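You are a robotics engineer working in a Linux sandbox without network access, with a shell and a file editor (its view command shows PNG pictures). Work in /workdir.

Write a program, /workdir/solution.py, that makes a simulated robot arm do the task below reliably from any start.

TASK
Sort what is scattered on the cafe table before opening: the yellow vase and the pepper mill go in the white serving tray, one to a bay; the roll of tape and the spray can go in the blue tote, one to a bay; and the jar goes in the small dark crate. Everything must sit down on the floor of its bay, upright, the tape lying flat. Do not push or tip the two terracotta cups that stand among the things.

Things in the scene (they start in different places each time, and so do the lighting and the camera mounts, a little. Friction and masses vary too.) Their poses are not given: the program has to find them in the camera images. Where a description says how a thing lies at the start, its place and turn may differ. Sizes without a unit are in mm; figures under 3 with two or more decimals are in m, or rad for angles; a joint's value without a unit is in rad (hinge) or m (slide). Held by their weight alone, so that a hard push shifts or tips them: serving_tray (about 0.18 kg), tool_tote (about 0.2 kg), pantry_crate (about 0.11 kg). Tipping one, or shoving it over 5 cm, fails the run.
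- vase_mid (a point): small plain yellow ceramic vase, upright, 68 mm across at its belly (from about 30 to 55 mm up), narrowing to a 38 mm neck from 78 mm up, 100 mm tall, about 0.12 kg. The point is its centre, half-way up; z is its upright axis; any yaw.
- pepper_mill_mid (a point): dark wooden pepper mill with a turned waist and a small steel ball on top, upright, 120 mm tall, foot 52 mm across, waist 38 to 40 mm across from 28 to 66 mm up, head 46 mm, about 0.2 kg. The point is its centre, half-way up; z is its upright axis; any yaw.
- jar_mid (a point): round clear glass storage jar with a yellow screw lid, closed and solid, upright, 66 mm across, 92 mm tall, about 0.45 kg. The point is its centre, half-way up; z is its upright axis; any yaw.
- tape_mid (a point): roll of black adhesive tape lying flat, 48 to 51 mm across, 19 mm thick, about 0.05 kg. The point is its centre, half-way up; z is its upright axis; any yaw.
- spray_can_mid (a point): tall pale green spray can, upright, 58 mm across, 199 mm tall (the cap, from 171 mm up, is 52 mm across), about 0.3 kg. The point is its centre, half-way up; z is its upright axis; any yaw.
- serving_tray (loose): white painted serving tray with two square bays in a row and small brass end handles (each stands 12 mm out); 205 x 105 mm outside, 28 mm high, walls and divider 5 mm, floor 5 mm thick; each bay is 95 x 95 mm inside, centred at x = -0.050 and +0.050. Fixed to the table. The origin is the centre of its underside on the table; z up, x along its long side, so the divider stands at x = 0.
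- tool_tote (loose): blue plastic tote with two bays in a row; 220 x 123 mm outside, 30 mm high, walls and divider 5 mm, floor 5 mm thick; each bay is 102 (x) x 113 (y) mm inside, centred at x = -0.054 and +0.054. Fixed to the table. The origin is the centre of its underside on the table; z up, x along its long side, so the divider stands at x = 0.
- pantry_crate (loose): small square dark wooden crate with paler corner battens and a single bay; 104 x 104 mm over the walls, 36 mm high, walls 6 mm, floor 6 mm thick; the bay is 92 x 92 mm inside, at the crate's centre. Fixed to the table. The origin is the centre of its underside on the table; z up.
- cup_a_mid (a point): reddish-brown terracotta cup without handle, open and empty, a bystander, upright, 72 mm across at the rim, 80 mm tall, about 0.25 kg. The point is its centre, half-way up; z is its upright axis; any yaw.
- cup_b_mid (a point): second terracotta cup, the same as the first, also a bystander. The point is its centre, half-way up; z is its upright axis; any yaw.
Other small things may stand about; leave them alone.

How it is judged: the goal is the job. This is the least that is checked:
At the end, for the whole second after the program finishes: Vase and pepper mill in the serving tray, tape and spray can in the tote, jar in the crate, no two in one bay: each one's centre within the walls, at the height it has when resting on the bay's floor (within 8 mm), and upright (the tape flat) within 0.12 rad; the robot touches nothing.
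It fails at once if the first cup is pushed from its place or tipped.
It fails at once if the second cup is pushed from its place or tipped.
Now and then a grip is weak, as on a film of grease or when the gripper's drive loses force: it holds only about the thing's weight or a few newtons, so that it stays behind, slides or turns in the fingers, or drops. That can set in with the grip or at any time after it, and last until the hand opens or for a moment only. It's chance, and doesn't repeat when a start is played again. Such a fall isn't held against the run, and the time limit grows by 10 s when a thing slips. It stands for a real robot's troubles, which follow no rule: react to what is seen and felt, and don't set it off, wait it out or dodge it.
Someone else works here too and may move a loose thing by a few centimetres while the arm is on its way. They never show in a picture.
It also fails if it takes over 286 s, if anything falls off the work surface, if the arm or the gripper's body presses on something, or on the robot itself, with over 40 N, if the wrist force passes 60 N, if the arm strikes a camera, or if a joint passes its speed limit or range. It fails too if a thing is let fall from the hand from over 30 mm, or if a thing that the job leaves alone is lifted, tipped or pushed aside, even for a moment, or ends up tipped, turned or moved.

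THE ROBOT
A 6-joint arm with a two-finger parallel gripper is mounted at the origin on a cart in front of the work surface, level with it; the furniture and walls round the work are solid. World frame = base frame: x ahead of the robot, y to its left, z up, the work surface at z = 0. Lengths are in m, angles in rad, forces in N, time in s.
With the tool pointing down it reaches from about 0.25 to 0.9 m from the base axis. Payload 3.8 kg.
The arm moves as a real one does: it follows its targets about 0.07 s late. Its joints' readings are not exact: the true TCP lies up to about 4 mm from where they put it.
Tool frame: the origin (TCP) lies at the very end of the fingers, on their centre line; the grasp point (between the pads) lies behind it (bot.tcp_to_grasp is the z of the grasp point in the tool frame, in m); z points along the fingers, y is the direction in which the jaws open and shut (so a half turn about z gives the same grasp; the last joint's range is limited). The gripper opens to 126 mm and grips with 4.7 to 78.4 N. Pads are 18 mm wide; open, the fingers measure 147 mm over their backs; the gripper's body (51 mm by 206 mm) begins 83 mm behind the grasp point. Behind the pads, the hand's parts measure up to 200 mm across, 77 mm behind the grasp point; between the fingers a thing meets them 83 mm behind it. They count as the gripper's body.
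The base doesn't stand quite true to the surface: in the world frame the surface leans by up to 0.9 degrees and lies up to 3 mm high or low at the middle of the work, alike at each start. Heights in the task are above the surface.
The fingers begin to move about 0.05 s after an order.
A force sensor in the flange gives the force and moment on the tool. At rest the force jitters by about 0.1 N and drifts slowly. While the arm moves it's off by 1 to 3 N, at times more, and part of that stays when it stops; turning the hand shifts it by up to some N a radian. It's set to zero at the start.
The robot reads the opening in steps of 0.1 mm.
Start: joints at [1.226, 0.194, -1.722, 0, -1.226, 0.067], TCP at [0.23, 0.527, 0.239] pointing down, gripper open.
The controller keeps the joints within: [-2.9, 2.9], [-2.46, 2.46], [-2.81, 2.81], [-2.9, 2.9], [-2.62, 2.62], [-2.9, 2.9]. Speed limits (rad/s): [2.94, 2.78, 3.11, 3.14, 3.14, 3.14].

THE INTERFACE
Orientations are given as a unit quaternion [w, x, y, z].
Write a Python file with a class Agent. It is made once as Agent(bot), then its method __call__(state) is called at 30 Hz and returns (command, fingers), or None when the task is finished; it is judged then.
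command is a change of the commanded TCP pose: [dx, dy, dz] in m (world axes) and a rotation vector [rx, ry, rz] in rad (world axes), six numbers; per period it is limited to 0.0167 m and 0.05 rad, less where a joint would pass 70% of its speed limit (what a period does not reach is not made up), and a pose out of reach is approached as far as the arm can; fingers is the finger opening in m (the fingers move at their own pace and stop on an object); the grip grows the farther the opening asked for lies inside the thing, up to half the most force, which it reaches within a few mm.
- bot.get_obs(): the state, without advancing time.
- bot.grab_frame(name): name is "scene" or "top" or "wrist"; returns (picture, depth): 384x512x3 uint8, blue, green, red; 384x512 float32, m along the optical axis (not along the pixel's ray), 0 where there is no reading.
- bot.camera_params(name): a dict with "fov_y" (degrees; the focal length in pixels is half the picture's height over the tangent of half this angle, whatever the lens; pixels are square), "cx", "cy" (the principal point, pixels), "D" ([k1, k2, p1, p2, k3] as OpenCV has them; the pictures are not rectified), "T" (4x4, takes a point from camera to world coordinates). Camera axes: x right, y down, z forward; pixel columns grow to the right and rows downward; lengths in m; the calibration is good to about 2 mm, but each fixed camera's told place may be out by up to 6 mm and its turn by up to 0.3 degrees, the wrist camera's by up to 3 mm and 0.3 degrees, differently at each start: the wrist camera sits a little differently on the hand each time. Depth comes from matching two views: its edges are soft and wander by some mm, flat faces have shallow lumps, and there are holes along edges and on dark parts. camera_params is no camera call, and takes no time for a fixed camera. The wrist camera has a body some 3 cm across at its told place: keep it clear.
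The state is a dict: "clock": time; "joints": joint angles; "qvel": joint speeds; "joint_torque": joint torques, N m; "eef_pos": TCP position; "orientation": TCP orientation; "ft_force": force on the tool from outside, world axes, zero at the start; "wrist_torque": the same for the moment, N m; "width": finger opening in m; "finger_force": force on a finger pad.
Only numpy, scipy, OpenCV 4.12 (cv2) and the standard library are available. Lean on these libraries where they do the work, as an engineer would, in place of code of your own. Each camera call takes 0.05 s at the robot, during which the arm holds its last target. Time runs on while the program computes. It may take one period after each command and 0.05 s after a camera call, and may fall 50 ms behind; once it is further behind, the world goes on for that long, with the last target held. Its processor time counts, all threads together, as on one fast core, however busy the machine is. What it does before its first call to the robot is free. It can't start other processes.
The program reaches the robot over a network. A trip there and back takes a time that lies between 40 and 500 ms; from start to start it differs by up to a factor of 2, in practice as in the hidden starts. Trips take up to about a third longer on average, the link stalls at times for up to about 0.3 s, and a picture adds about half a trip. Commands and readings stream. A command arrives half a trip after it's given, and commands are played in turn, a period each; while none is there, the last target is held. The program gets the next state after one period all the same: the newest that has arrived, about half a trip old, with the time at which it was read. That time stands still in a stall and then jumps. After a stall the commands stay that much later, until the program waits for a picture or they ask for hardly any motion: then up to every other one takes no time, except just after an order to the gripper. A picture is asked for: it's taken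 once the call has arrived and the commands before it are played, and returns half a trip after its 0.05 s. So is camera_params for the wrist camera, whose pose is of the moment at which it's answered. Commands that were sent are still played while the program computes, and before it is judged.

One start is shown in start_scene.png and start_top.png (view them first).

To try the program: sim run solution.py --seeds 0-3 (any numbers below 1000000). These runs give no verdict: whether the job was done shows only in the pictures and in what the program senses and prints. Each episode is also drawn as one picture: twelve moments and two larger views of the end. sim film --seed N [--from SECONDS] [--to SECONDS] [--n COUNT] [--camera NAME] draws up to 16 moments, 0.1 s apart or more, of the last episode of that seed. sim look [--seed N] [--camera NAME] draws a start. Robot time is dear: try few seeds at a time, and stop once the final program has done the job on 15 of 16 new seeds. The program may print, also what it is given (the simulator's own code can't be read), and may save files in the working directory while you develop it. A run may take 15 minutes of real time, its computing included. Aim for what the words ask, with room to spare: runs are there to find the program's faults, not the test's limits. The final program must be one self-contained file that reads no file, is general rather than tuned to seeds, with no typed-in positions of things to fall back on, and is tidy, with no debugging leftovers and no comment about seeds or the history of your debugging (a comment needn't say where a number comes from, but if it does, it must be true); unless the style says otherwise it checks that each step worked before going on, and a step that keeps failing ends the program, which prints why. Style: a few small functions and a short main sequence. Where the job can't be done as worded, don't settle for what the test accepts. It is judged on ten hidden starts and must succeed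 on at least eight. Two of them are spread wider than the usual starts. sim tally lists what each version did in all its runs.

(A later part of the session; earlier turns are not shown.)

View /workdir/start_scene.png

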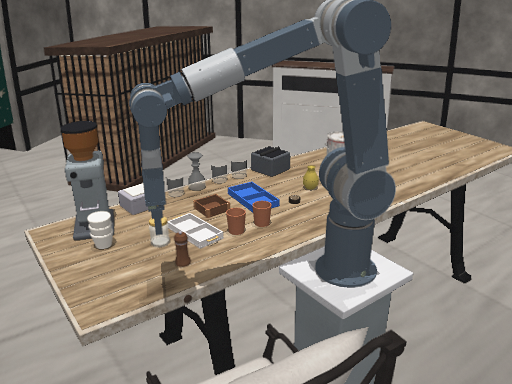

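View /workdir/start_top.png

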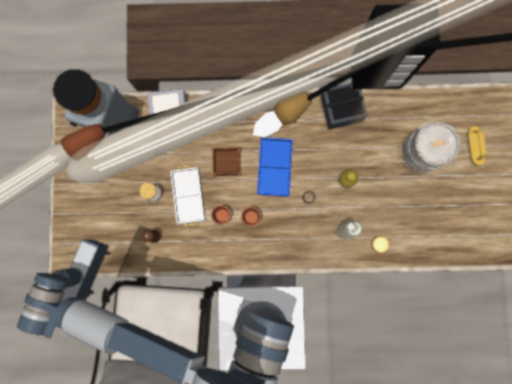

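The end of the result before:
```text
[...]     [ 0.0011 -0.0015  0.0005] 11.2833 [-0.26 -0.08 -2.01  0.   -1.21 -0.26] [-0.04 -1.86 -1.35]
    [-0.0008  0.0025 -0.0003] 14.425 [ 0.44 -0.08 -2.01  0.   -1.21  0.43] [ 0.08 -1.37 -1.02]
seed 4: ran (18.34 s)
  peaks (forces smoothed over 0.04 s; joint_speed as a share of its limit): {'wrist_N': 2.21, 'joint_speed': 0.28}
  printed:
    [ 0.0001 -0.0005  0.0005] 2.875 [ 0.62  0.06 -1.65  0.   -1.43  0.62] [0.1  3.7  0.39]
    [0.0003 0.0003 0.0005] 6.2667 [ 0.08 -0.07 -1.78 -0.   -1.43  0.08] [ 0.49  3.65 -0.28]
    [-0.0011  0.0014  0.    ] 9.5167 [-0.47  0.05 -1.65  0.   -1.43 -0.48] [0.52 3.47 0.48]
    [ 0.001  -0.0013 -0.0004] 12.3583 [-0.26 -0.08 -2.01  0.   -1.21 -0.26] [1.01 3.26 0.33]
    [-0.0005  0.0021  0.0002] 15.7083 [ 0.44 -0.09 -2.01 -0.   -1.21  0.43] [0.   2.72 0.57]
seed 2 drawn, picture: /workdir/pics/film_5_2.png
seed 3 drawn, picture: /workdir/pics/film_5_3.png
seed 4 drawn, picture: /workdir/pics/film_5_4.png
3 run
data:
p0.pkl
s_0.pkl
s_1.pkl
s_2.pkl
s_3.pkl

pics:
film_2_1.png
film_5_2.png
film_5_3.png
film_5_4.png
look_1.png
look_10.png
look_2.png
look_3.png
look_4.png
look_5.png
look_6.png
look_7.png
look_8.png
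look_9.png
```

```bash
cd /workdir; cat > dev/v1.py <<'E'
import pickle,numpy as np,cv2,sys
from scipy.spatial.transform import Rotation as R
np.set_printoptions(precision=4,suppress=True)
def cloud(p,d):
    f=192/np.tan(np.radians(p['fov_y']/2));K=np.array([[f,0,p['cx']],[0,f,p['cy']],[0,0,1]])
    uv=np.stack(np.meshgrid(np.arange(512.),np.arange(384.)),-1).reshape(-1,1,2)
    n=cv2.undistortPoints(uv,K,p['D']).reshape(384,512,2)
    P=np.dstack([n*d[...,None],d]);return P@p['T'][:3,:3].T+p['T'][:3,3]
def pose(st):
    T=np.eye(4);T[:3,:3]=R.from_quat(st['orientation'],scalar_first=True).as_matrix();T[:3,3]=st['eef_pos'];return T
if __name__=='__main__':
  for k in range(4):
    o=pickle.load(open(f'data/s_{k}.pkl','rb'))
    rows=[]
    for p,(im,d),st in o['fr']:
        H=np.linalg.inv(pose(st))@p['T'];print(k,H[:3,3],R.from_matrix(H[:3,:3]).as_rotvec())
        P=cloud(p,d)
        z=cv2.applyColorMap(np.clip((P[...,2]+.01)/.13*255,0,255).astype('uint8'),cv2.COLORMAP_TURBO);z[d==0]=0
        rows.append(np.vstack([im[:300],z[:300]]))
    cv2.imwrite(f'/tmp/m{k}.png',np.vstack([np.hstack(rows[:3]),np.hstack((rows[3:]+rows[:1])[:3])]))
E
python3 dev/v1.py
```

View /tmp/m0.png

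View /tmp/m2.png

View /workdir/pics/film_2_1.png

```text
0 [ 0.0742 -0.0187 -0.1797] [-0.1961 -0.198   1.5621]
0 [ 0.0742 -0.0187 -0.1797] [-0.1961 -0.198   1.5621]
0 [ 0.0742 -0.0187 -0.1797] [-0.1961 -0.198   1.5621]
0 [ 0.0742 -0.0187 -0.1797] [-0.1961 -0.198   1.5621]
0 [ 0.0742 -0.0187 -0.1797] [-0.1962 -0.198   1.5621]
0 [ 0.0742 -0.0187 -0.1797] [-0.1962 -0.198   1.5621]
0 [ 0.0742 -0.0187 -0.1797] [-0.1961 -0.198   1.5621]
0 [ 0.0742 -0.0186 -0.1797] [-0.1962 -0.198   1.5621]
1 [ 0.0742 -0.0187 -0.1797] [-0.1961 -0.198   1.5621]
1 [ 0.0742 -0.0187 -0.1797] [-0.1961 -0.198   1.5621]
1 [ 0.0742 -0.0187 -0.1797] [-0.1962 -0.198   1.5621]
1 [ 0.0742 -0.0187 -0.1797] [-0.1961 -0.1979  1.5621]
1 [ 0.0742 -0.0187 -0.1797] [-0.1961 -0.198   1.5621]
2 [ 0.0742 -0.0187 -0.1797] [-0.1961 -0.198   1.5621]
2 [ 0.0742 -0.0187 -0.1797] [-0.1962 -0.198   1.5621]
2 [ 0.0742 -0.0186 -0.1797] [-0.1961 -0.198   1.5621]
2 [ 0.0742 -0.0187 -0.1797] [-0.1961 -0.198   1.5621]
2 [ 0.0742 -0.0187 -0.1797] [-0.1961 -0.198   1.5621]
3 [ 0.0742 -0.0187 -0.1797] [-0.1961 -0.198   1.5621]
3 [ 0.0742 -0.0187 -0.1797] [-0.1961 -0.198   1.5621]
3 [ 0.0742 -0.0187 -0.1797] [-0.1961 -0.198   1.5621]
3 [ 0.0742 -0.0187 -0.1797] [-0.1961 -0.198   1.5621]
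3 [ 0.0742 -0.0187 -0.1797] [-0.1961 -0.198   1.5621]
```

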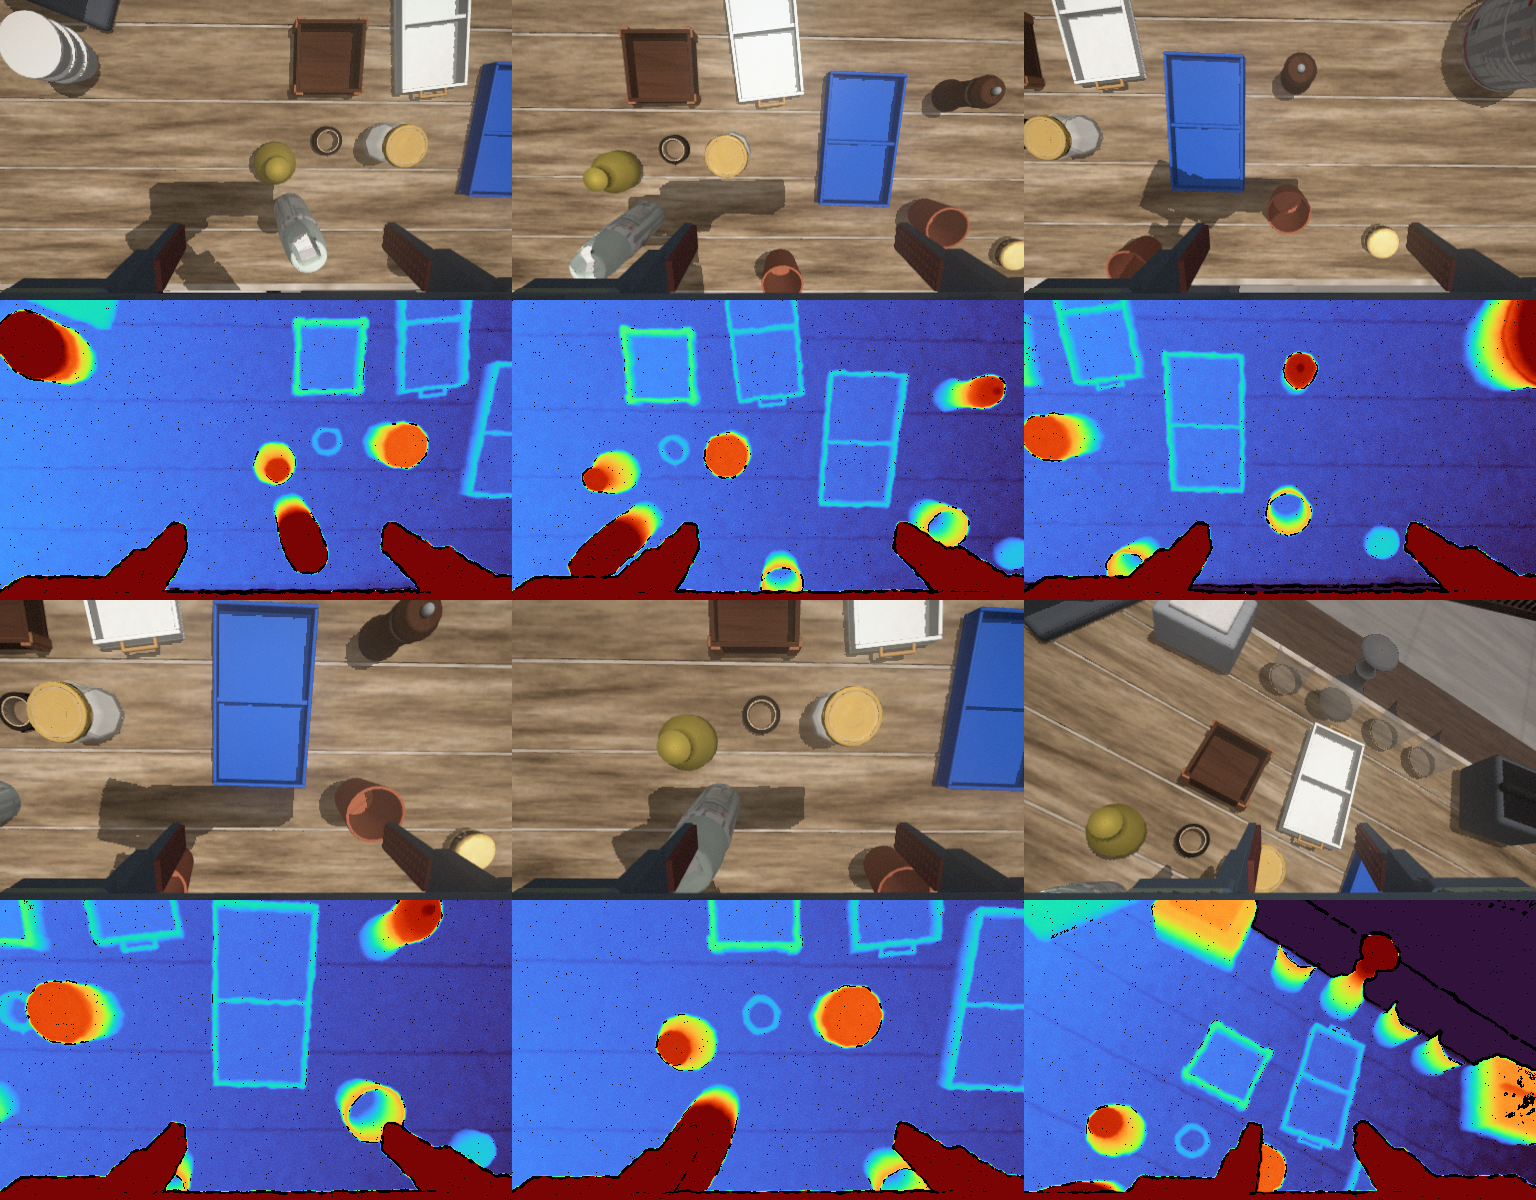

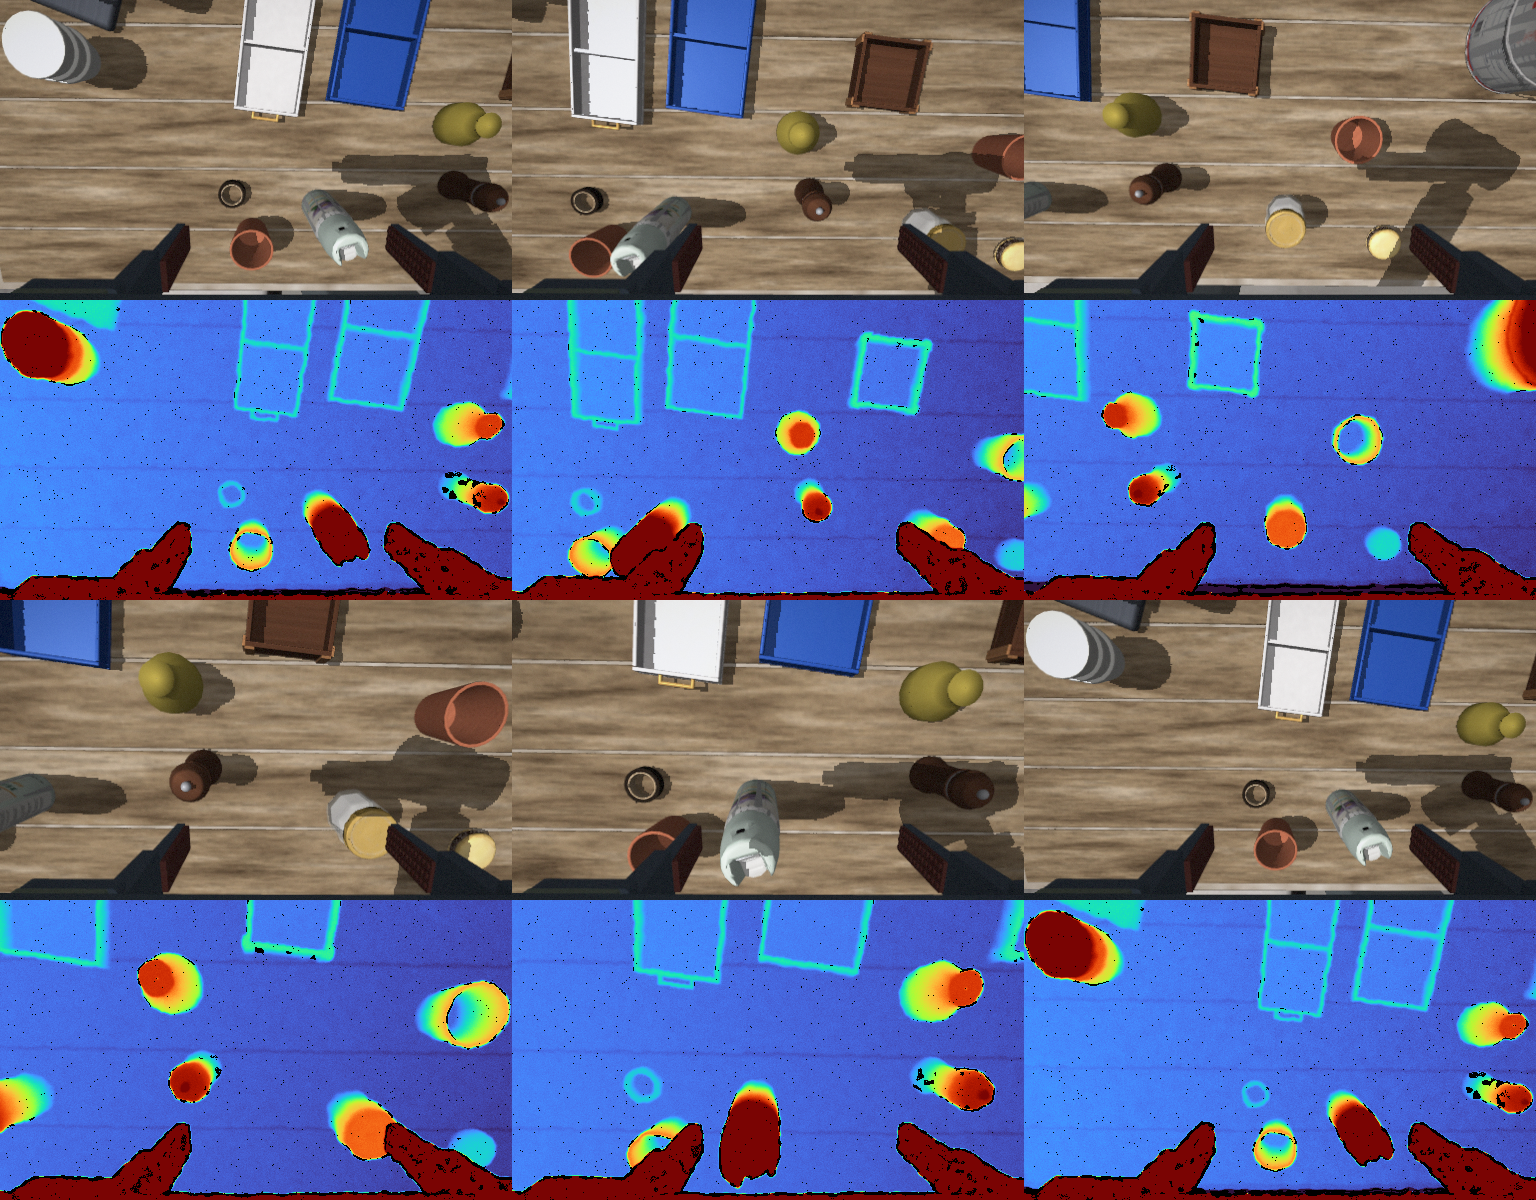

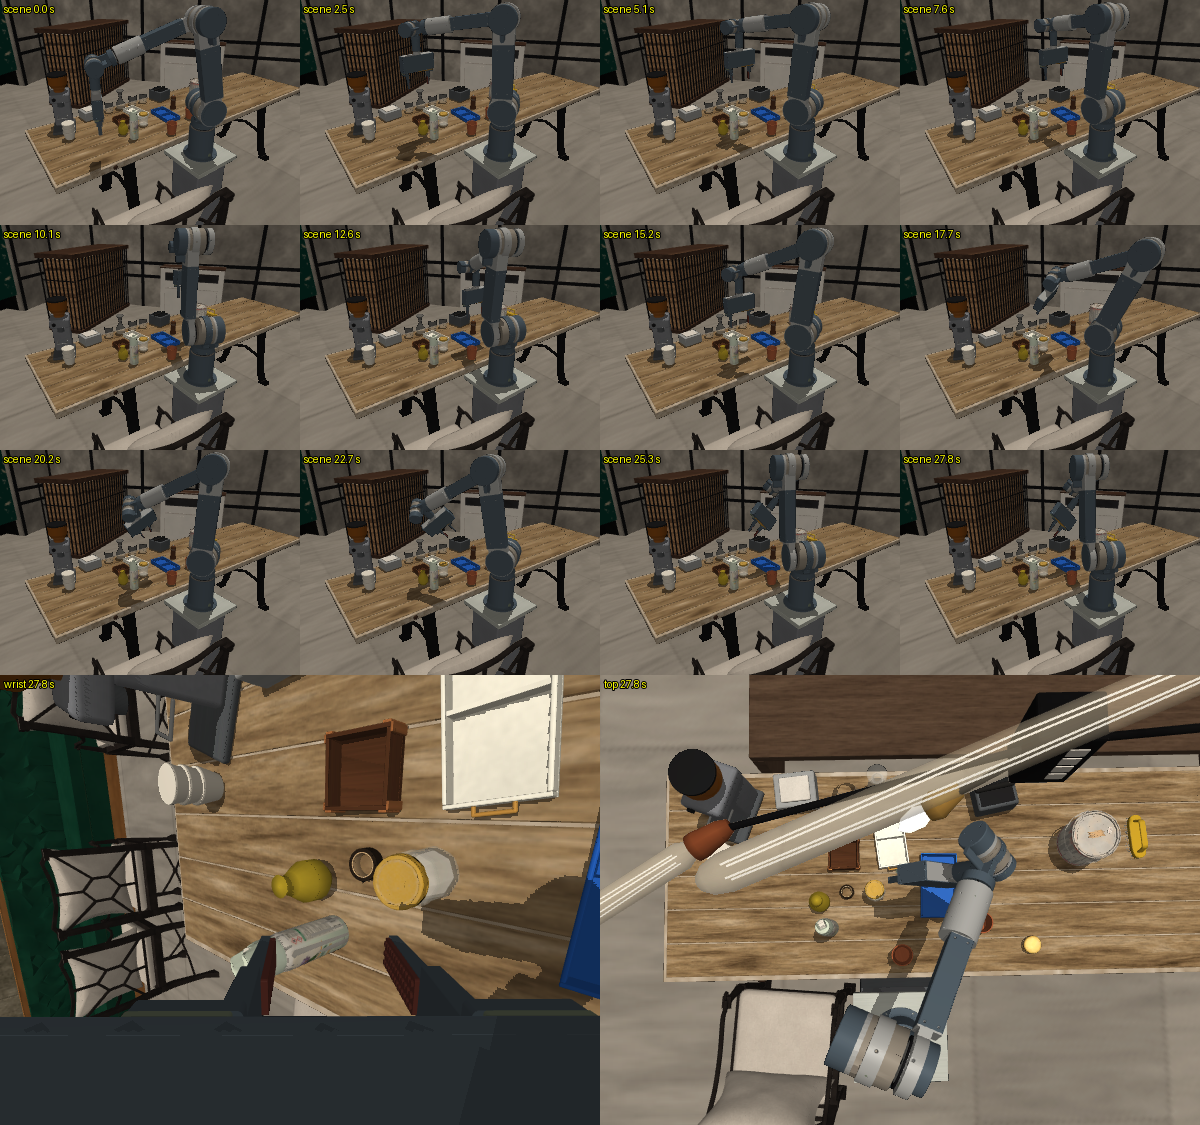

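```bash
cd /workdir; cat > dev/v2.py <<'E'
from v1 import *
from scipy.optimize import least_squares
o=pickle.load(open('data/s_0.pkl','rb'))
img=np.full((700,1500,3),255,np.uint8)
for j,i in enumerate([1,6]):
    p,(im,d),st=o['fr'][i]
    P=cloud(p,d).reshape(-1,3);Ti=np.linalg.inv(pose(st));Q=P@Ti[:3,:3].T+Ti[:3,3]
    m=(d.ravel()>0)&(Q[:,2]<.01);Q=Q[m];C=im.reshape(-1,3)[m]
    u=(375+750*j+Q[:,1]*3000).astype(int);v=(550+Q[:,2]*3000).astype(int);ok=(u>=0)&(u<1500)&(v>=0)&(v<700)
    img[v[ok],u[ok]]=np.clip(C[ok]*2,0,255)
    print(st['width'])
    for z in np.arange(0.005,-.11,-.005):
        s=Q[(Q[:,2]<z)&(Q[:,2]>z-.005)]
        a=s[s[:,1]>0];b=s[s[:,1]<0]
        if len(a)>5 and len(b)>5: print(round(z,3),np.percentile(a[:,1],[2,98]),np.percentile(b[:,1],[2,98]),np.percentile(s[:,0],[2,98]))
for k in range(0,12): cv2.line(img,(0,550-30*k),(1500,550-30*k),(200,255,200),1)
cv2.imwrite('/tmp/f.png',img)
def fk(q,a):
    d1,l2,l3,l4,oy,ox,oz,o2=a
    T=np.eye(4)
    def step(t,ax,an):
        M=np.eye(4);M[:3,3]=t;M[:3,:3]=R.from_euler(ax,an).as_matrix();return M
    return step([0,0,d1],'z',q[0])@step([ox,oy,0],'y',q[1])@step([0,0,l2],'y',-q[2])@step([oz,0,l3],'z',q[3])@step([0,0,0],'y',-q[4])@step([0,o2,l4],'z',q[5])
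L=o['log'][::7]
r=least_squares(lambda a:np.concatenate([fk(s['joints'],a)[:3,3]-s['eef_pos'] for s in L]),[.3,.6,.5,.4,0,0,0,0]);print(r.x,np.abs(r.fun).max())
for s in L[::15]: print((np.linalg.inv(fk(s['joints'],r.x))@pose(s))[:3,:3].ravel())
E
PYTHONPATH=dev python3 dev/v2.py
```

View /tmp/f.png

```text
Traceback (most recent call last):
  File "/workdir/dev/v2.py", line 1, in <module>
    from v1 import *
  File "/workdir/dev/v1.py", line 1, in <module>
    import pickle,numpy as np,cv2,sys
ModuleNotFoundError: No module named 'cv2'
```

```text
The path /tmp/f.png does not exist. Please provide a valid path.
```

```bash
cd /workdir; echo $PYTHONPATH; python3 dev/v2.py
```

View /tmp/f.png

```text
0.12595199999999998
0.005 [0.0627 0.0928] [-0.1287 -0.0671] [-0.037   0.0059]
0.0 [0.0615 0.085 ] [-0.0845 -0.0659] [-0.0268  0.0074]
-0.005 [0.0606 0.0858] [-0.0765 -0.065 ] [-0.0228  0.0079]
-0.01 [0.0603 0.0742] [-0.0921 -0.0649] [-0.0141  0.008 ]
-0.015 [0.0604 0.0772] [-0.0775 -0.0647] [-0.0153  0.0081]
-0.02 [0.0606 0.0721] [-0.0829 -0.0646] [-0.0145  0.0082]
-0.025 [0.0604 0.0813] [-0.0762 -0.0649] [-0.0143  0.0084]
-0.03 [0.0606 0.1003] [-0.0787 -0.0647] [-0.0114  0.0084]
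-0.035 [0.0603 0.0763] [-0.0833 -0.0645] [-0.0111  0.0086]
-0.04 [0.06   0.0708] [-0.0798 -0.0644] [-0.0114  0.0091]
-0.045 [0.06   0.0731] [-0.0774 -0.0647] [-0.0089  0.0112]
-0.05 [0.0609 0.0744] [-0.0766 -0.0649] [-0.0072  0.0134]
-0.055 [0.0626 0.0724] [-0.0834 -0.0676] [-0.0042  0.014 ]
-0.06 [0.0596 0.0758] [-0.0814 -0.0463] [-0.0017  0.014 ]
-0.065 [0.0563 0.0781] [-0.0908 -0.055 ] [0.001  0.0141]
-0.07 [0.0598 0.0752] [-0.1108 -0.0554] [0.0043 0.0143]
-0.075 [0.0574 0.0712] [-0.1007 -0.0281] [0.0074 0.0146]
-0.08 [0.0153 0.0696] [-0.1068 -0.014 ] [0.0104 0.0178]
-0.085 [0.0037 0.0682] [-0.1021 -0.0298] [0.0129 0.0199]
-0.09 [0.0077 0.0657] [-0.0998 -0.0348] [0.0165 0.0201]
-0.095 [0.0076 0.0589] [-0.0982 -0.0092] [0.019  0.0221]
-0.1 [0.0018 0.0535] [-0.092  -0.0026] [0.0223 0.0248]
-0.105 [0.0011 0.0507] [-0.0885 -0.0019] [0.0236 0.0252]
0.060031999999999995
0.005 [0.0296 0.0989] [-0.0451 -0.0338] [-0.0262  0.006 ]
0.0 [0.0222 0.0423] [-0.0452 -0.0171] [-0.0411  0.0075]
-0.005 [0.0277 0.0523] [-0.0492 -0.0327] [-0.0225  0.0081]
-0.01 [0.0274 0.0582] [-0.1283 -0.0324] [-0.0316  0.008 ]
-0.015 [0.0272 0.0381] [-0.1303 -0.0325] [-0.0291  0.0083]
-0.02 [0.0271 0.0503] [-0.0452 -0.0323] [-0.0219  0.0085]
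-0.025 [0.0271 0.0468] [-0.0422 -0.0322] [-0.0187  0.0084]
-0.03 [0.0271 0.0492] [-0.0487 -0.032 ] [-0.0195  0.0081]
-0.035 [0.0273 0.0375] [-0.0413 -0.0321] [-0.0111  0.0082]
-0.04 [0.0272 0.0796] [-0.0417 -0.032 ] [-0.0117  0.0096]
-0.045 [0.0273 0.0428] [-0.0469 -0.0323] [-0.0095  0.0111]
-0.05 [0.0284 0.0422] [-0.0431 -0.0326] [-0.0072  0.0131]
-0.055 [0.03   0.0781] [-0.0458 -0.035 ] [-0.0045  0.0139]
-0.06 [0.0299 0.0671] [-0.0462 -0.0349] [-0.0017  0.014 ]
-0.065 [0.0246 0.0684] [-0.074  -0.0303] [0.001  0.0142]
-0.07 [0.024  0.0416] [-0.0763 -0.0223] [0.0043 0.0144]
-0.075 [0.0149 0.0528] [-0.1082 -0.0112] [0.0062 0.0148]
-0.08 [0.0207 0.0628] [-0.0917 -0.0122] [0.0102 0.0181]
-0.085 [0.0244 0.0629] [-0.0966 -0.0302] [0.0136 0.0201]
-0.09 [0.0267 0.0628] [-0.0695 -0.0269] [0.0171 0.0203]
-0.095 [0.0033 0.0602] [-0.0931 -0.0064] [0.0188 0.0224]
-0.1 [0.0019 0.0538] [-0.0908 -0.0023] [0.0222 0.0249]
-0.105 [0.0013 0.0507] [-0.0887 -0.0021] [0.0236 0.0252]
[ 0.3096  0.4598  0.5157  0.3479  0.0154  0.     -0.     -0.054 ] 3.3306690738754696e-16
[-1.  0. -0. -0. -1.  0. -0.  0.  1.]
[-1. -0. -0.  0. -1.  0. -0.  0.  1.]
[-1. -0.  0.  0. -1.  0.  0.  0.  1.]
[-1. -0. -0.  0. -1. -0.  0. -0.  1.]
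[-1. -0.  0.  0. -1. -0.  0.  0.  1.]
[-1. -0. -0.  0. -1. -0. -0. -0.  1.]
```

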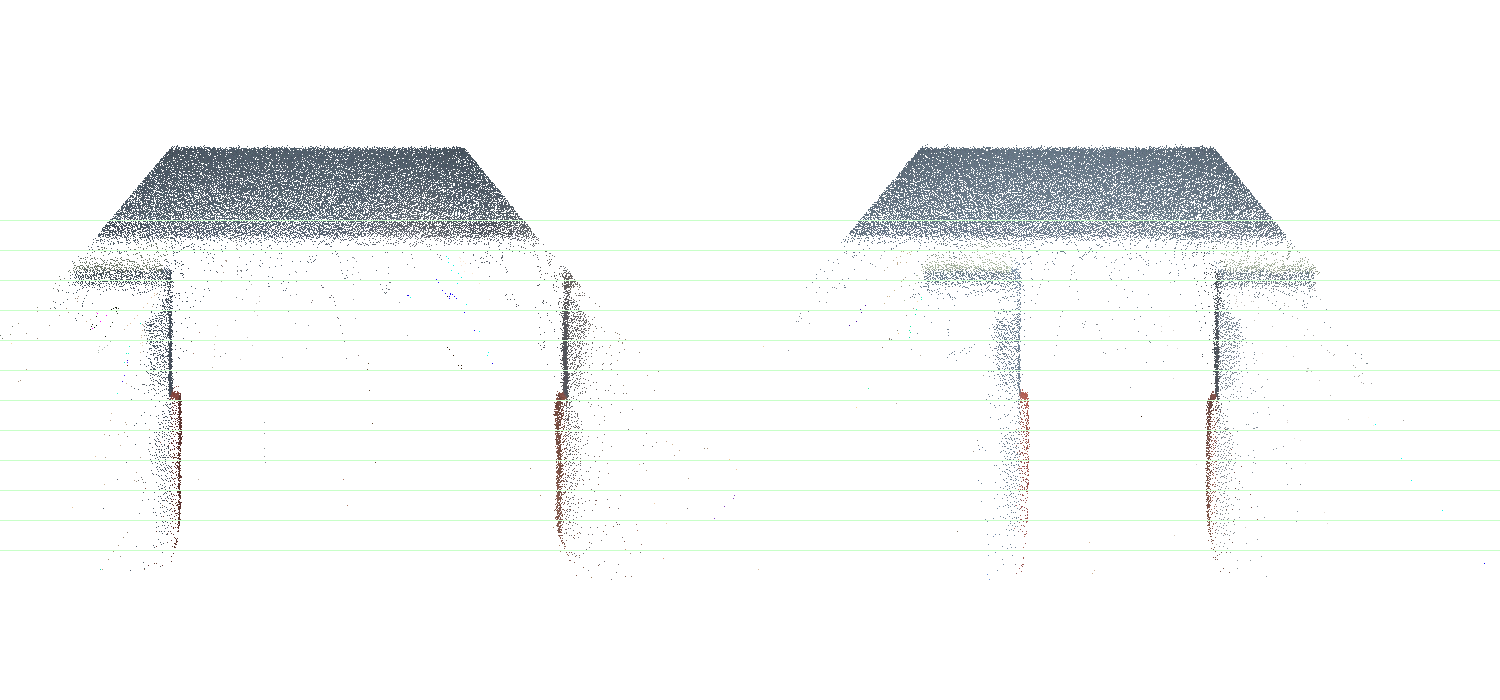

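```bash
cd /workdir; cat > dev/v3.py <<'E'
from v1 import *
from scipy import ndimage as ni
from scipy.optimize import least_squares
maps=[];profs=[]
for k in range(4):
    o=pickle.load(open(f'data/s_{k}.pkl','rb'))
    PP=[];CC=[]
    for p,(im,d),st in o['fr'][:3]+(o['fr'][4:5] if k!=3 else []):
        P=cloud(p,d);Ti=np.linalg.inv(pose(st));Q=P@Ti[:3,:3].T+Ti[:3,3]
        dd=np.where(d>0,d,np.nan)
        big=cv2.dilate(d,np.ones((3,3)));small=cv2.erode(np.where(d>0,d,9).astype('f4'),np.ones((3,3)))
        m=(d>0)&(Q[...,2]>.03)&(big-small<0.035*d)
        P=P[m];C=im[m]
        t=(np.abs(P[:,2])<.02)&(P[:,0]>.22)&(P[:,0]<.8);A=np.c_[P[:,:2],np.ones(len(P))]
        for tol in (.01,.004,.002,.002):
            c=np.linalg.lstsq(A[t],P[t,2],rcond=None)[0];t=np.abs(A@c-P[:,2])<tol
        print(k,c,c@[.5,0,1],np.std((A@c-P[:,2])[t]),np.median(C[t],0))
        P[:,2]-=A@c;PP.append(P);CC.append(C)
    P=np.vstack(PP);C=np.vstack(CC)
    i=((0.9-P[:,0])/.002).astype(int);j=((.7-P[:,1])/.002).astype(int);ok=(i>=0)&(i<380)&(j>=0)&(j<700)
    P,C,i,j=P[ok],C[ok],i[ok],j[ok];o_=np.argsort(P[:,2]);H=np.full((380,700),-1.);H[i[o_],j[o_]]=P[o_,2];I=np.zeros((380,700,3),'u1');I[i[o_],j[o_]]=C[o_]
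    z=cv2.applyColorMap(np.clip((H+.01)/.13*255,0,255).astype('uint8'),cv2.COLORMAP_TURBO);z[H==-1]=0
    maps.append(np.hstack([I,z]))
    L,n=ni.label(cv2.morphologyEx((H>.01).astype('u1'),cv2.MORPH_CLOSE,np.ones((3,3))));row=[]
    for l in range(1,n+1):
        s=(L[i,j]==l)&(P[:,2]>.004)
        if s.sum()<100: continue
        q=P[s];top=np.percentile(q[:,2],99);t=q[q[:,2]>top*.75];c=(np.percentile(t[:,:2],2,axis=0)+np.percentile(t[:,:2],98,axis=0))/2
        hsv=cv2.cvtColor(C[s][None],cv2.COLOR_BGR2HSV)[0]
        print('  ',c,round(top,3),(L==l).sum()*4,np.percentile(hsv,[10,50,90],axis=0).T.astype(int).tolist())
        if (L==l).sum()*4<5000 and c[0]<.62 and abs(c[1])<.5 and np.ptp(q[:,:2],axis=0).max()<.1:
            im=np.full((420,120,3),255,'u1');r=np.hypot(*(q[:,:2]-c).T)
            for a in range(0,420,20): im[419-a]=(220,220,220)
            im[:,::20]=220
            im[np.clip(419-q[:,2]*2000,0,419).astype(int),np.clip(r*2000,0,119).astype(int)]=C[s]//3*2
            row.append((top,im))
    row=[r[1] for r in sorted(row,key=lambda r:r[0])]
    profs.append(np.hstack(row+[np.zeros((420,120,3),'u1')]*(8-len(row)))[:,:960])
cv2.imwrite('/tmp/m.png',np.vstack(maps));cv2.imwrite('/tmp/p.png',np.vstack([np.hstack(profs[:2]),np.hstack(profs[2:])]))
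E
python3 dev/v3.py
```

View /tmp/m.png

View /tmp/p.png

```text
0 [-0.002   0.0165  0.0018] 0.0007713364343653361 0.0009072730335418841 [ 95. 122. 147.]
0 [0.0004 0.0174 0.0032] 0.003387131888791741 0.0009020957772312015 [ 99. 127. 151.]
0 [0.0064 0.0146 0.0029] 0.006161890932166621 0.0009087605763264402 [100. 128. 153.]
0 [-0.0022  0.0158  0.003 ] 0.0019230814027275912 0.0008381663214123468 [ 93. 120. 144.]
   [0.6353 0.0236] 0.028 8040 [[17, 24, 41], [3, 12, 22], [109, 199, 247]]
   [0.6854 0.5698] 0.024 2812 [[74, 110, 130], [9, 17, 26], [45, 55, 89]]
   [ 0.6255 -0.5719] 0.143 1496 [[4, 15, 24], [10, 17, 26], [71, 82, 92]]
   [0.6225 0.1874] 0.037 5272 [[10, 11, 14], [98, 121, 137], [47, 71, 97]]
   [0.6193 0.5828] 0.118 4784 [[14, 18, 21], [12, 15, 19], [92, 221, 226]]
   [ 0.5105 -0.1326] 0.03 9880 [[110, 112, 115], [113, 159, 180], [80, 118, 202]]
   [ 0.5878 -0.28  ] 0.119 1972 [[9, 11, 14], [69, 102, 123], [56, 68, 99]]
   [0.4956 0.0819] 0.094 4244 [[17, 19, 20], [21, 127, 135], [141, 206, 221]]
   [0.4943 0.1816] 0.02 1560 [[14, 16, 17], [78, 86, 98], [53, 73, 168]]
   [0.4623 0.2694] 0.102 3472 [[23, 23, 24], [143, 150, 154], [111, 140, 173]]
   [ 0.3815 -0.2676] 0.078 2312 [[7, 9, 10], [112, 130, 141], [80, 87, 111]]
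   [0.3788 0.2364] 0.2 2388 [[13, 42, 55], [11, 16, 23], [96, 111, 200]]
   [ 0.3037 -0.4418] 0.031 3088 [[15, 23, 25], [81, 94, 120], [86, 236, 244]]
   [ 0.2894 -0.0018] 0.078 2348 [[7, 8, 10], [128, 140, 150], [72, 80, 106]]
1 [-0.0025  0.018   0.0017] 0.0004574107744621909 0.0009031446238549146 [109. 139. 161.]
1 [0.0018 0.0184 0.0027] 0.0036310979107350245 0.0009043258048100272 [104. 133. 155.]
1 [0.0055 0.0164 0.0033] 0.006068168346617591 0.0009106756701532094 [105. 134. 155.]
1 [-0.0014  0.0189  0.0024] 0.0016648882827139198 0.000822785193277531 [110. 140. 164.]
   [0.6283 0.0015] 0.028 8336 [[20, 30, 40], [2, 5, 11], [98, 220, 251]]
   [0.686  0.5678] 0.024 2540 [[99, 109, 116], [16, 22, 28], [52, 86, 93]]
   [ 0.6261 -0.5739] 0.141 1516 [[0, 30, 113], [3, 6, 14], [74, 87, 104]]
   [ 0.5802 -0.2508] 0.03 7780 [[109, 110, 111], [155, 183, 198], [72, 102, 208]]
   [0.6219 0.5817] 0.118 4872 [[15, 20, 26], [7, 8, 13], [96, 224, 231]]
   [0.6199 0.3581] 0.02 2016 [[11, 16, 20], [65, 78, 97], [21, 53, 169]]
   [0.5361 0.1596] 0.037 5484 [[9, 10, 13], [114, 129, 137], [44, 103, 128]]
   [ 0.4708 -0.4521] 0.118 1692 [[8, 10, 13], [101, 127, 138], [40, 59, 116]]
   [ 0.4215 -0.0705] 0.2 2780 [[17, 45, 71], [4, 13, 19], [99, 117, 203]]
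   [ 0.4141 -0.2083] 0.094 3520 [[19, 21, 26], [8, 119, 133], [98, 175, 235]]
   [ 0.3977 -0.3066] 0.102 2956 [[24, 25, 25], [144, 149, 153], [86, 124, 174]]
   [0.384  0.1797] 0.079 2604 [[8, 9, 10], [129, 136, 144], [72, 86, 98]]
   [0.3807 0.3374] 0.079 2660 [[8, 9, 10], [129, 136, 143], [77, 87, 121]]
   [ 0.3048 -0.4428] 0.031 3072 [[15, 25, 29], [46, 78, 117], [68, 246, 254]]
2 [-0.0002  0.0132  0.0037] 0.003556003134987137 0.0009070080651548046 [ 92. 118. 139.]
2 [0.0011 0.0143 0.004 ] 0.004583107505714091 0.0009032921851362858 [ 94. 120. 141.]
2 [0.0077 0.0112 0.0033] 0.007200370975282092 0.000901784341716924 [ 98. 124. 146.]
2 [-0.001   0.0135  0.004 ] 0.003468289237515147 0.0008204636443893274 [ 94. 120. 141.]
   [0.6208 0.2744] 0.028 6896 [[0, 90, 165], [1, 4, 11], [69, 153, 239]]
   [0.624  0.1124] 0.03 7664 [[110, 111, 112], [163, 187, 205], [54, 155, 204]]
   [0.685  0.5672] 0.024 2788 [[103, 111, 117], [27, 33, 42], [40, 90, 97]]
   [ 0.625  -0.5722] 0.137 1544 [[0, 23, 150], [2, 5, 12], [86, 107, 126]]
   [ 0.6177 -0.1683] 0.037 5552 [[8, 10, 13], [122, 137, 157], [30, 64, 97]]
   [0.6197 0.5776] 0.117 4764 [[15, 108, 120], [2, 5, 9], [70, 226, 233]]
   [ 0.5256 -0.0264] 0.101 4088 [[24, 25, 25], [147, 152, 158], [75, 127, 160]]
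   [ 0.4945 -0.3678] 0.079 2296 [[7, 8, 9], [136, 143, 150], [57, 101, 129]]
   [ 0.4213 -0.0524] 0.118 2504 [[6, 10, 16], [87, 133, 168], [27, 40, 91]]
   [0.4026 0.3439] 0.02 1728 [[10, 16, 20], [68, 81, 105], [18, 57, 142]]
   [0.3852 0.1896] 0.199 2840 [[17, 66, 77], [4, 14, 21], [73, 105, 225]]
   [ 0.3642 -0.2639] 0.093 3116 [[15, 20, 21], [8, 123, 135], [101, 170, 211]]
   [0.3262 0.311 ] 0.079 2328 [[7, 8, 10], [133, 143, 155], [60, 66, 114]]
   [ 0.3025 -0.4431] 0.031 3184 [[14, 23, 28], [70, 90, 118], [79, 228, 242]]
3 [-0.0025  0.0163 -0.    ] -0.0013022882735883366 0.000906117903732604 [100. 128. 150.]
3 [0.0006 0.0174 0.0011] 0.0014422873328480655 0.0009023550900834945 [101. 128. 151.]
3 [0.0059 0.0144 0.0011] 0.004090149015380883 0.0009057647807353418 [103. 130. 153.]
   [ 0.6782 -0.1626] 0.037 3076 [[7, 10, 14], [89, 130, 144], [32, 65, 110]]
   [ 0.6291 -0.0024] 0.03 7616 [[109, 110, 113], [152, 181, 200], [54, 136, 200]]
   [0.6862 0.5709] 0.024 2896 [[90, 101, 110], [17, 24, 36], [40, 68, 85]]
   [ 0.6263 -0.5732] 0.142 1516 [[0, 23, 150], [4, 9, 19], [55, 65, 76]]
   [0.558  0.2555] 0.028 7984 [[15, 60, 116], [3, 8, 13], [64, 163, 222]]
   [0.6205 0.5806] 0.118 4800 [[75, 113, 120], [3, 12, 14], [63, 204, 213]]
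   [ 0.5335 -0.3688] 0.2 2240 [[10, 48, 106], [4, 13, 20], [68, 92, 219]]
   [0.5073 0.1377] 0.119 2400 [[7, 10, 15], [82, 122, 152], [30, 58, 103]]
   [0.4697 0.4805] 0.102 2568 [[24, 25, 25], [145, 151, 158], [68, 108, 168]]
   [ 0.4469 -0.1018] 0.078 2796 [[7, 8, 10], [122, 137, 149], [53, 68, 120]]
   [0.435  0.0513] 0.093 4324 [[12, 21, 22], [6, 120, 132], [106, 144, 211]]
   [0.3519 0.2791] 0.078 2092 [[6, 8, 10], [126, 140, 155], [52, 65, 94]]
   [ 0.3289 -0.3926] 0.02 1768 [[12, 16, 18], [66, 81, 103], [29, 62, 142]]
```

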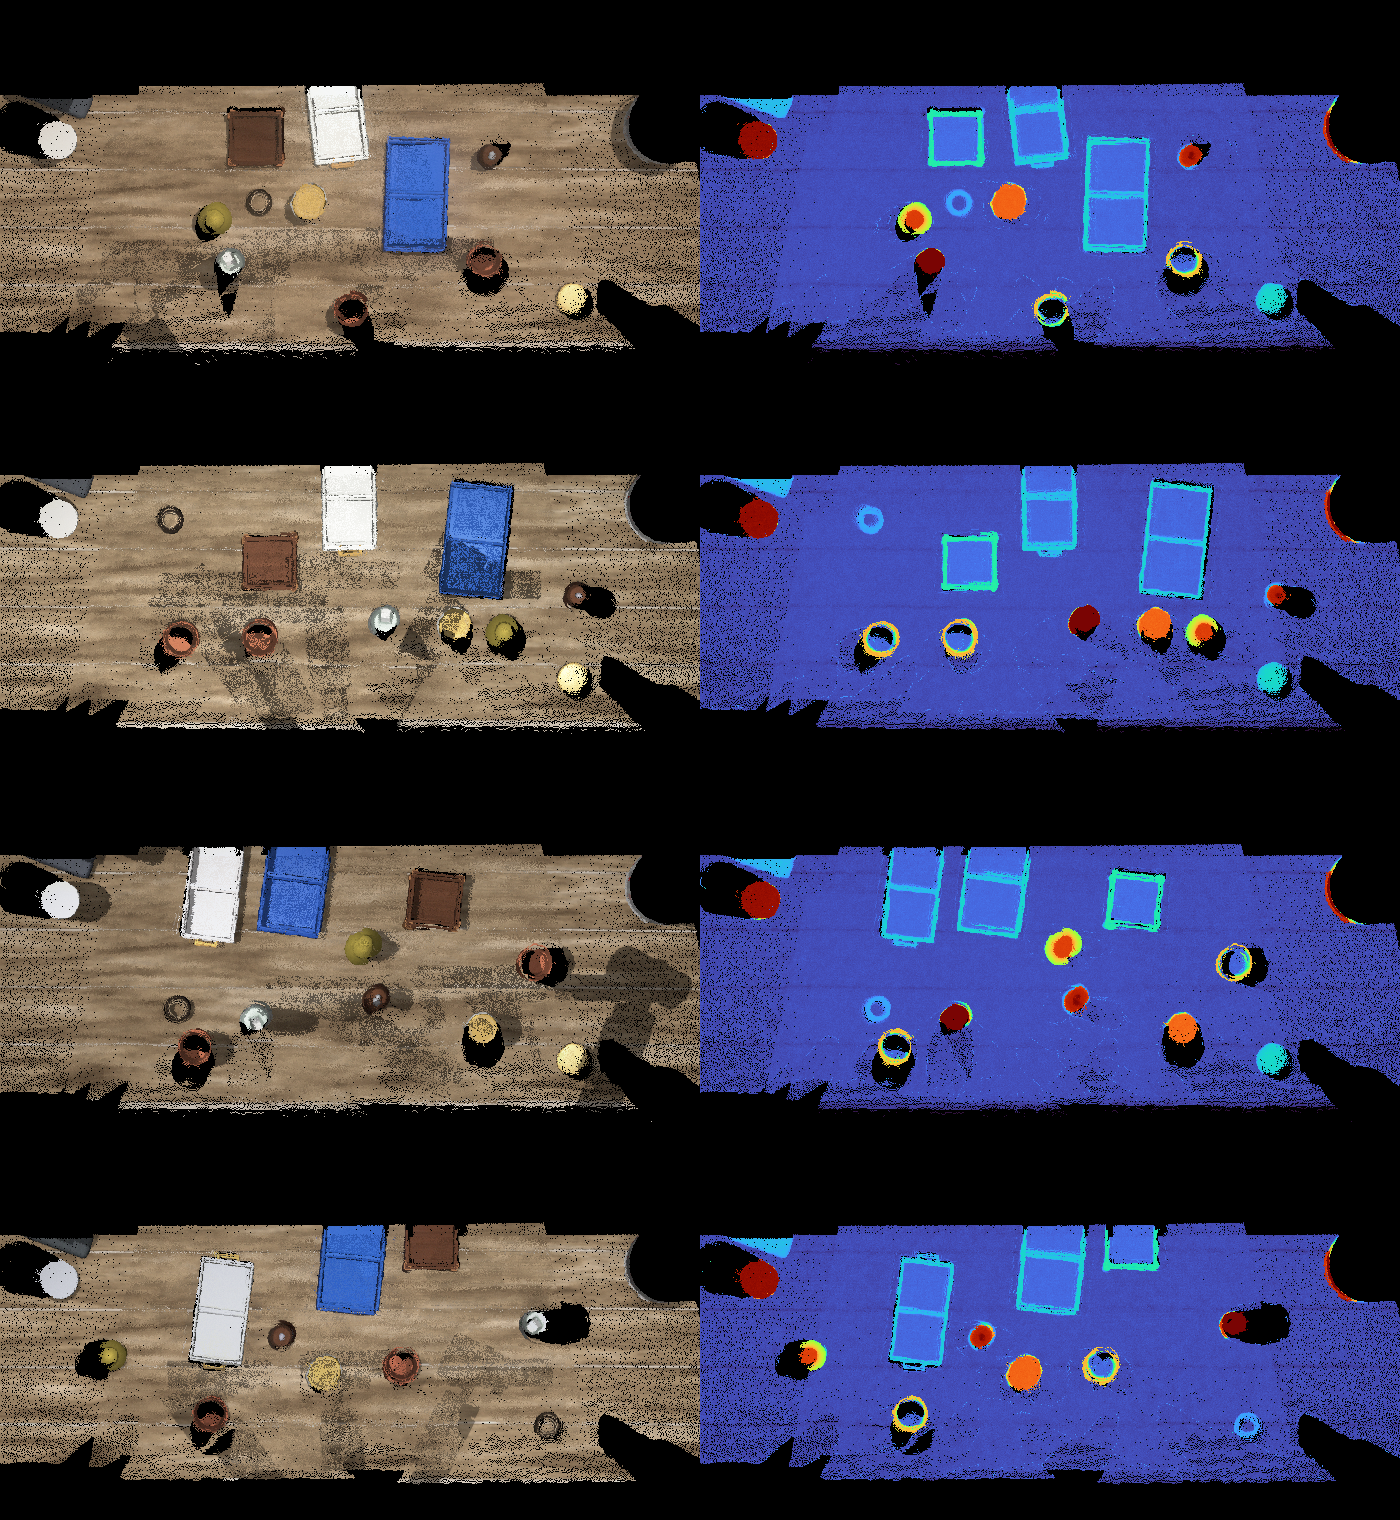

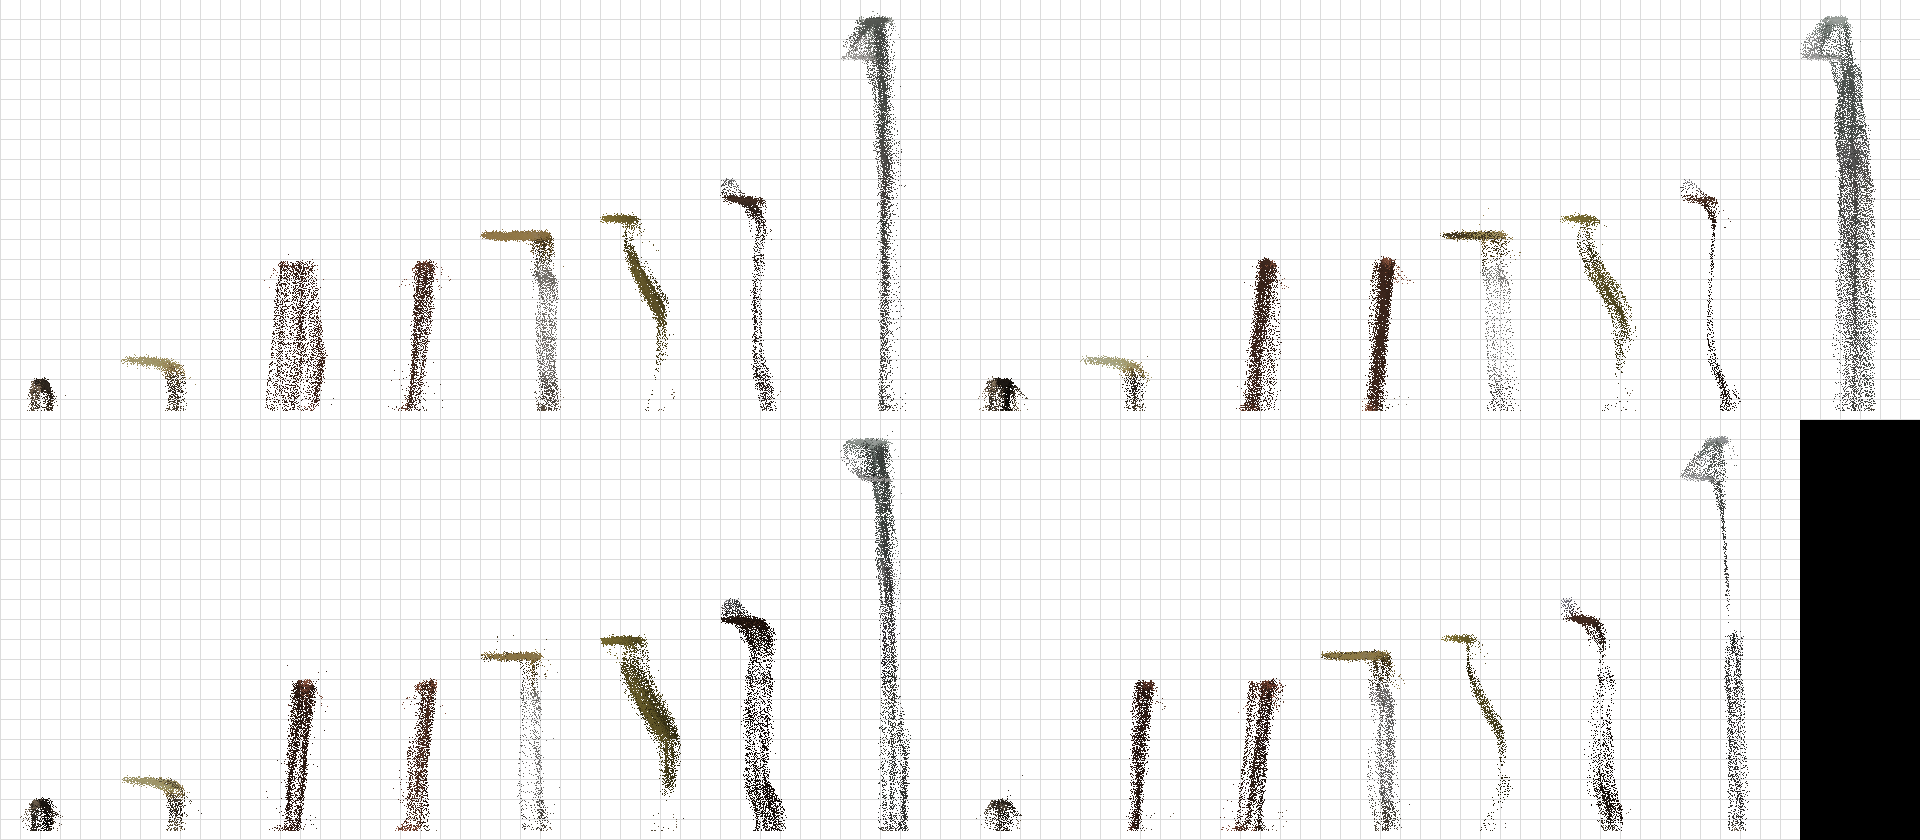

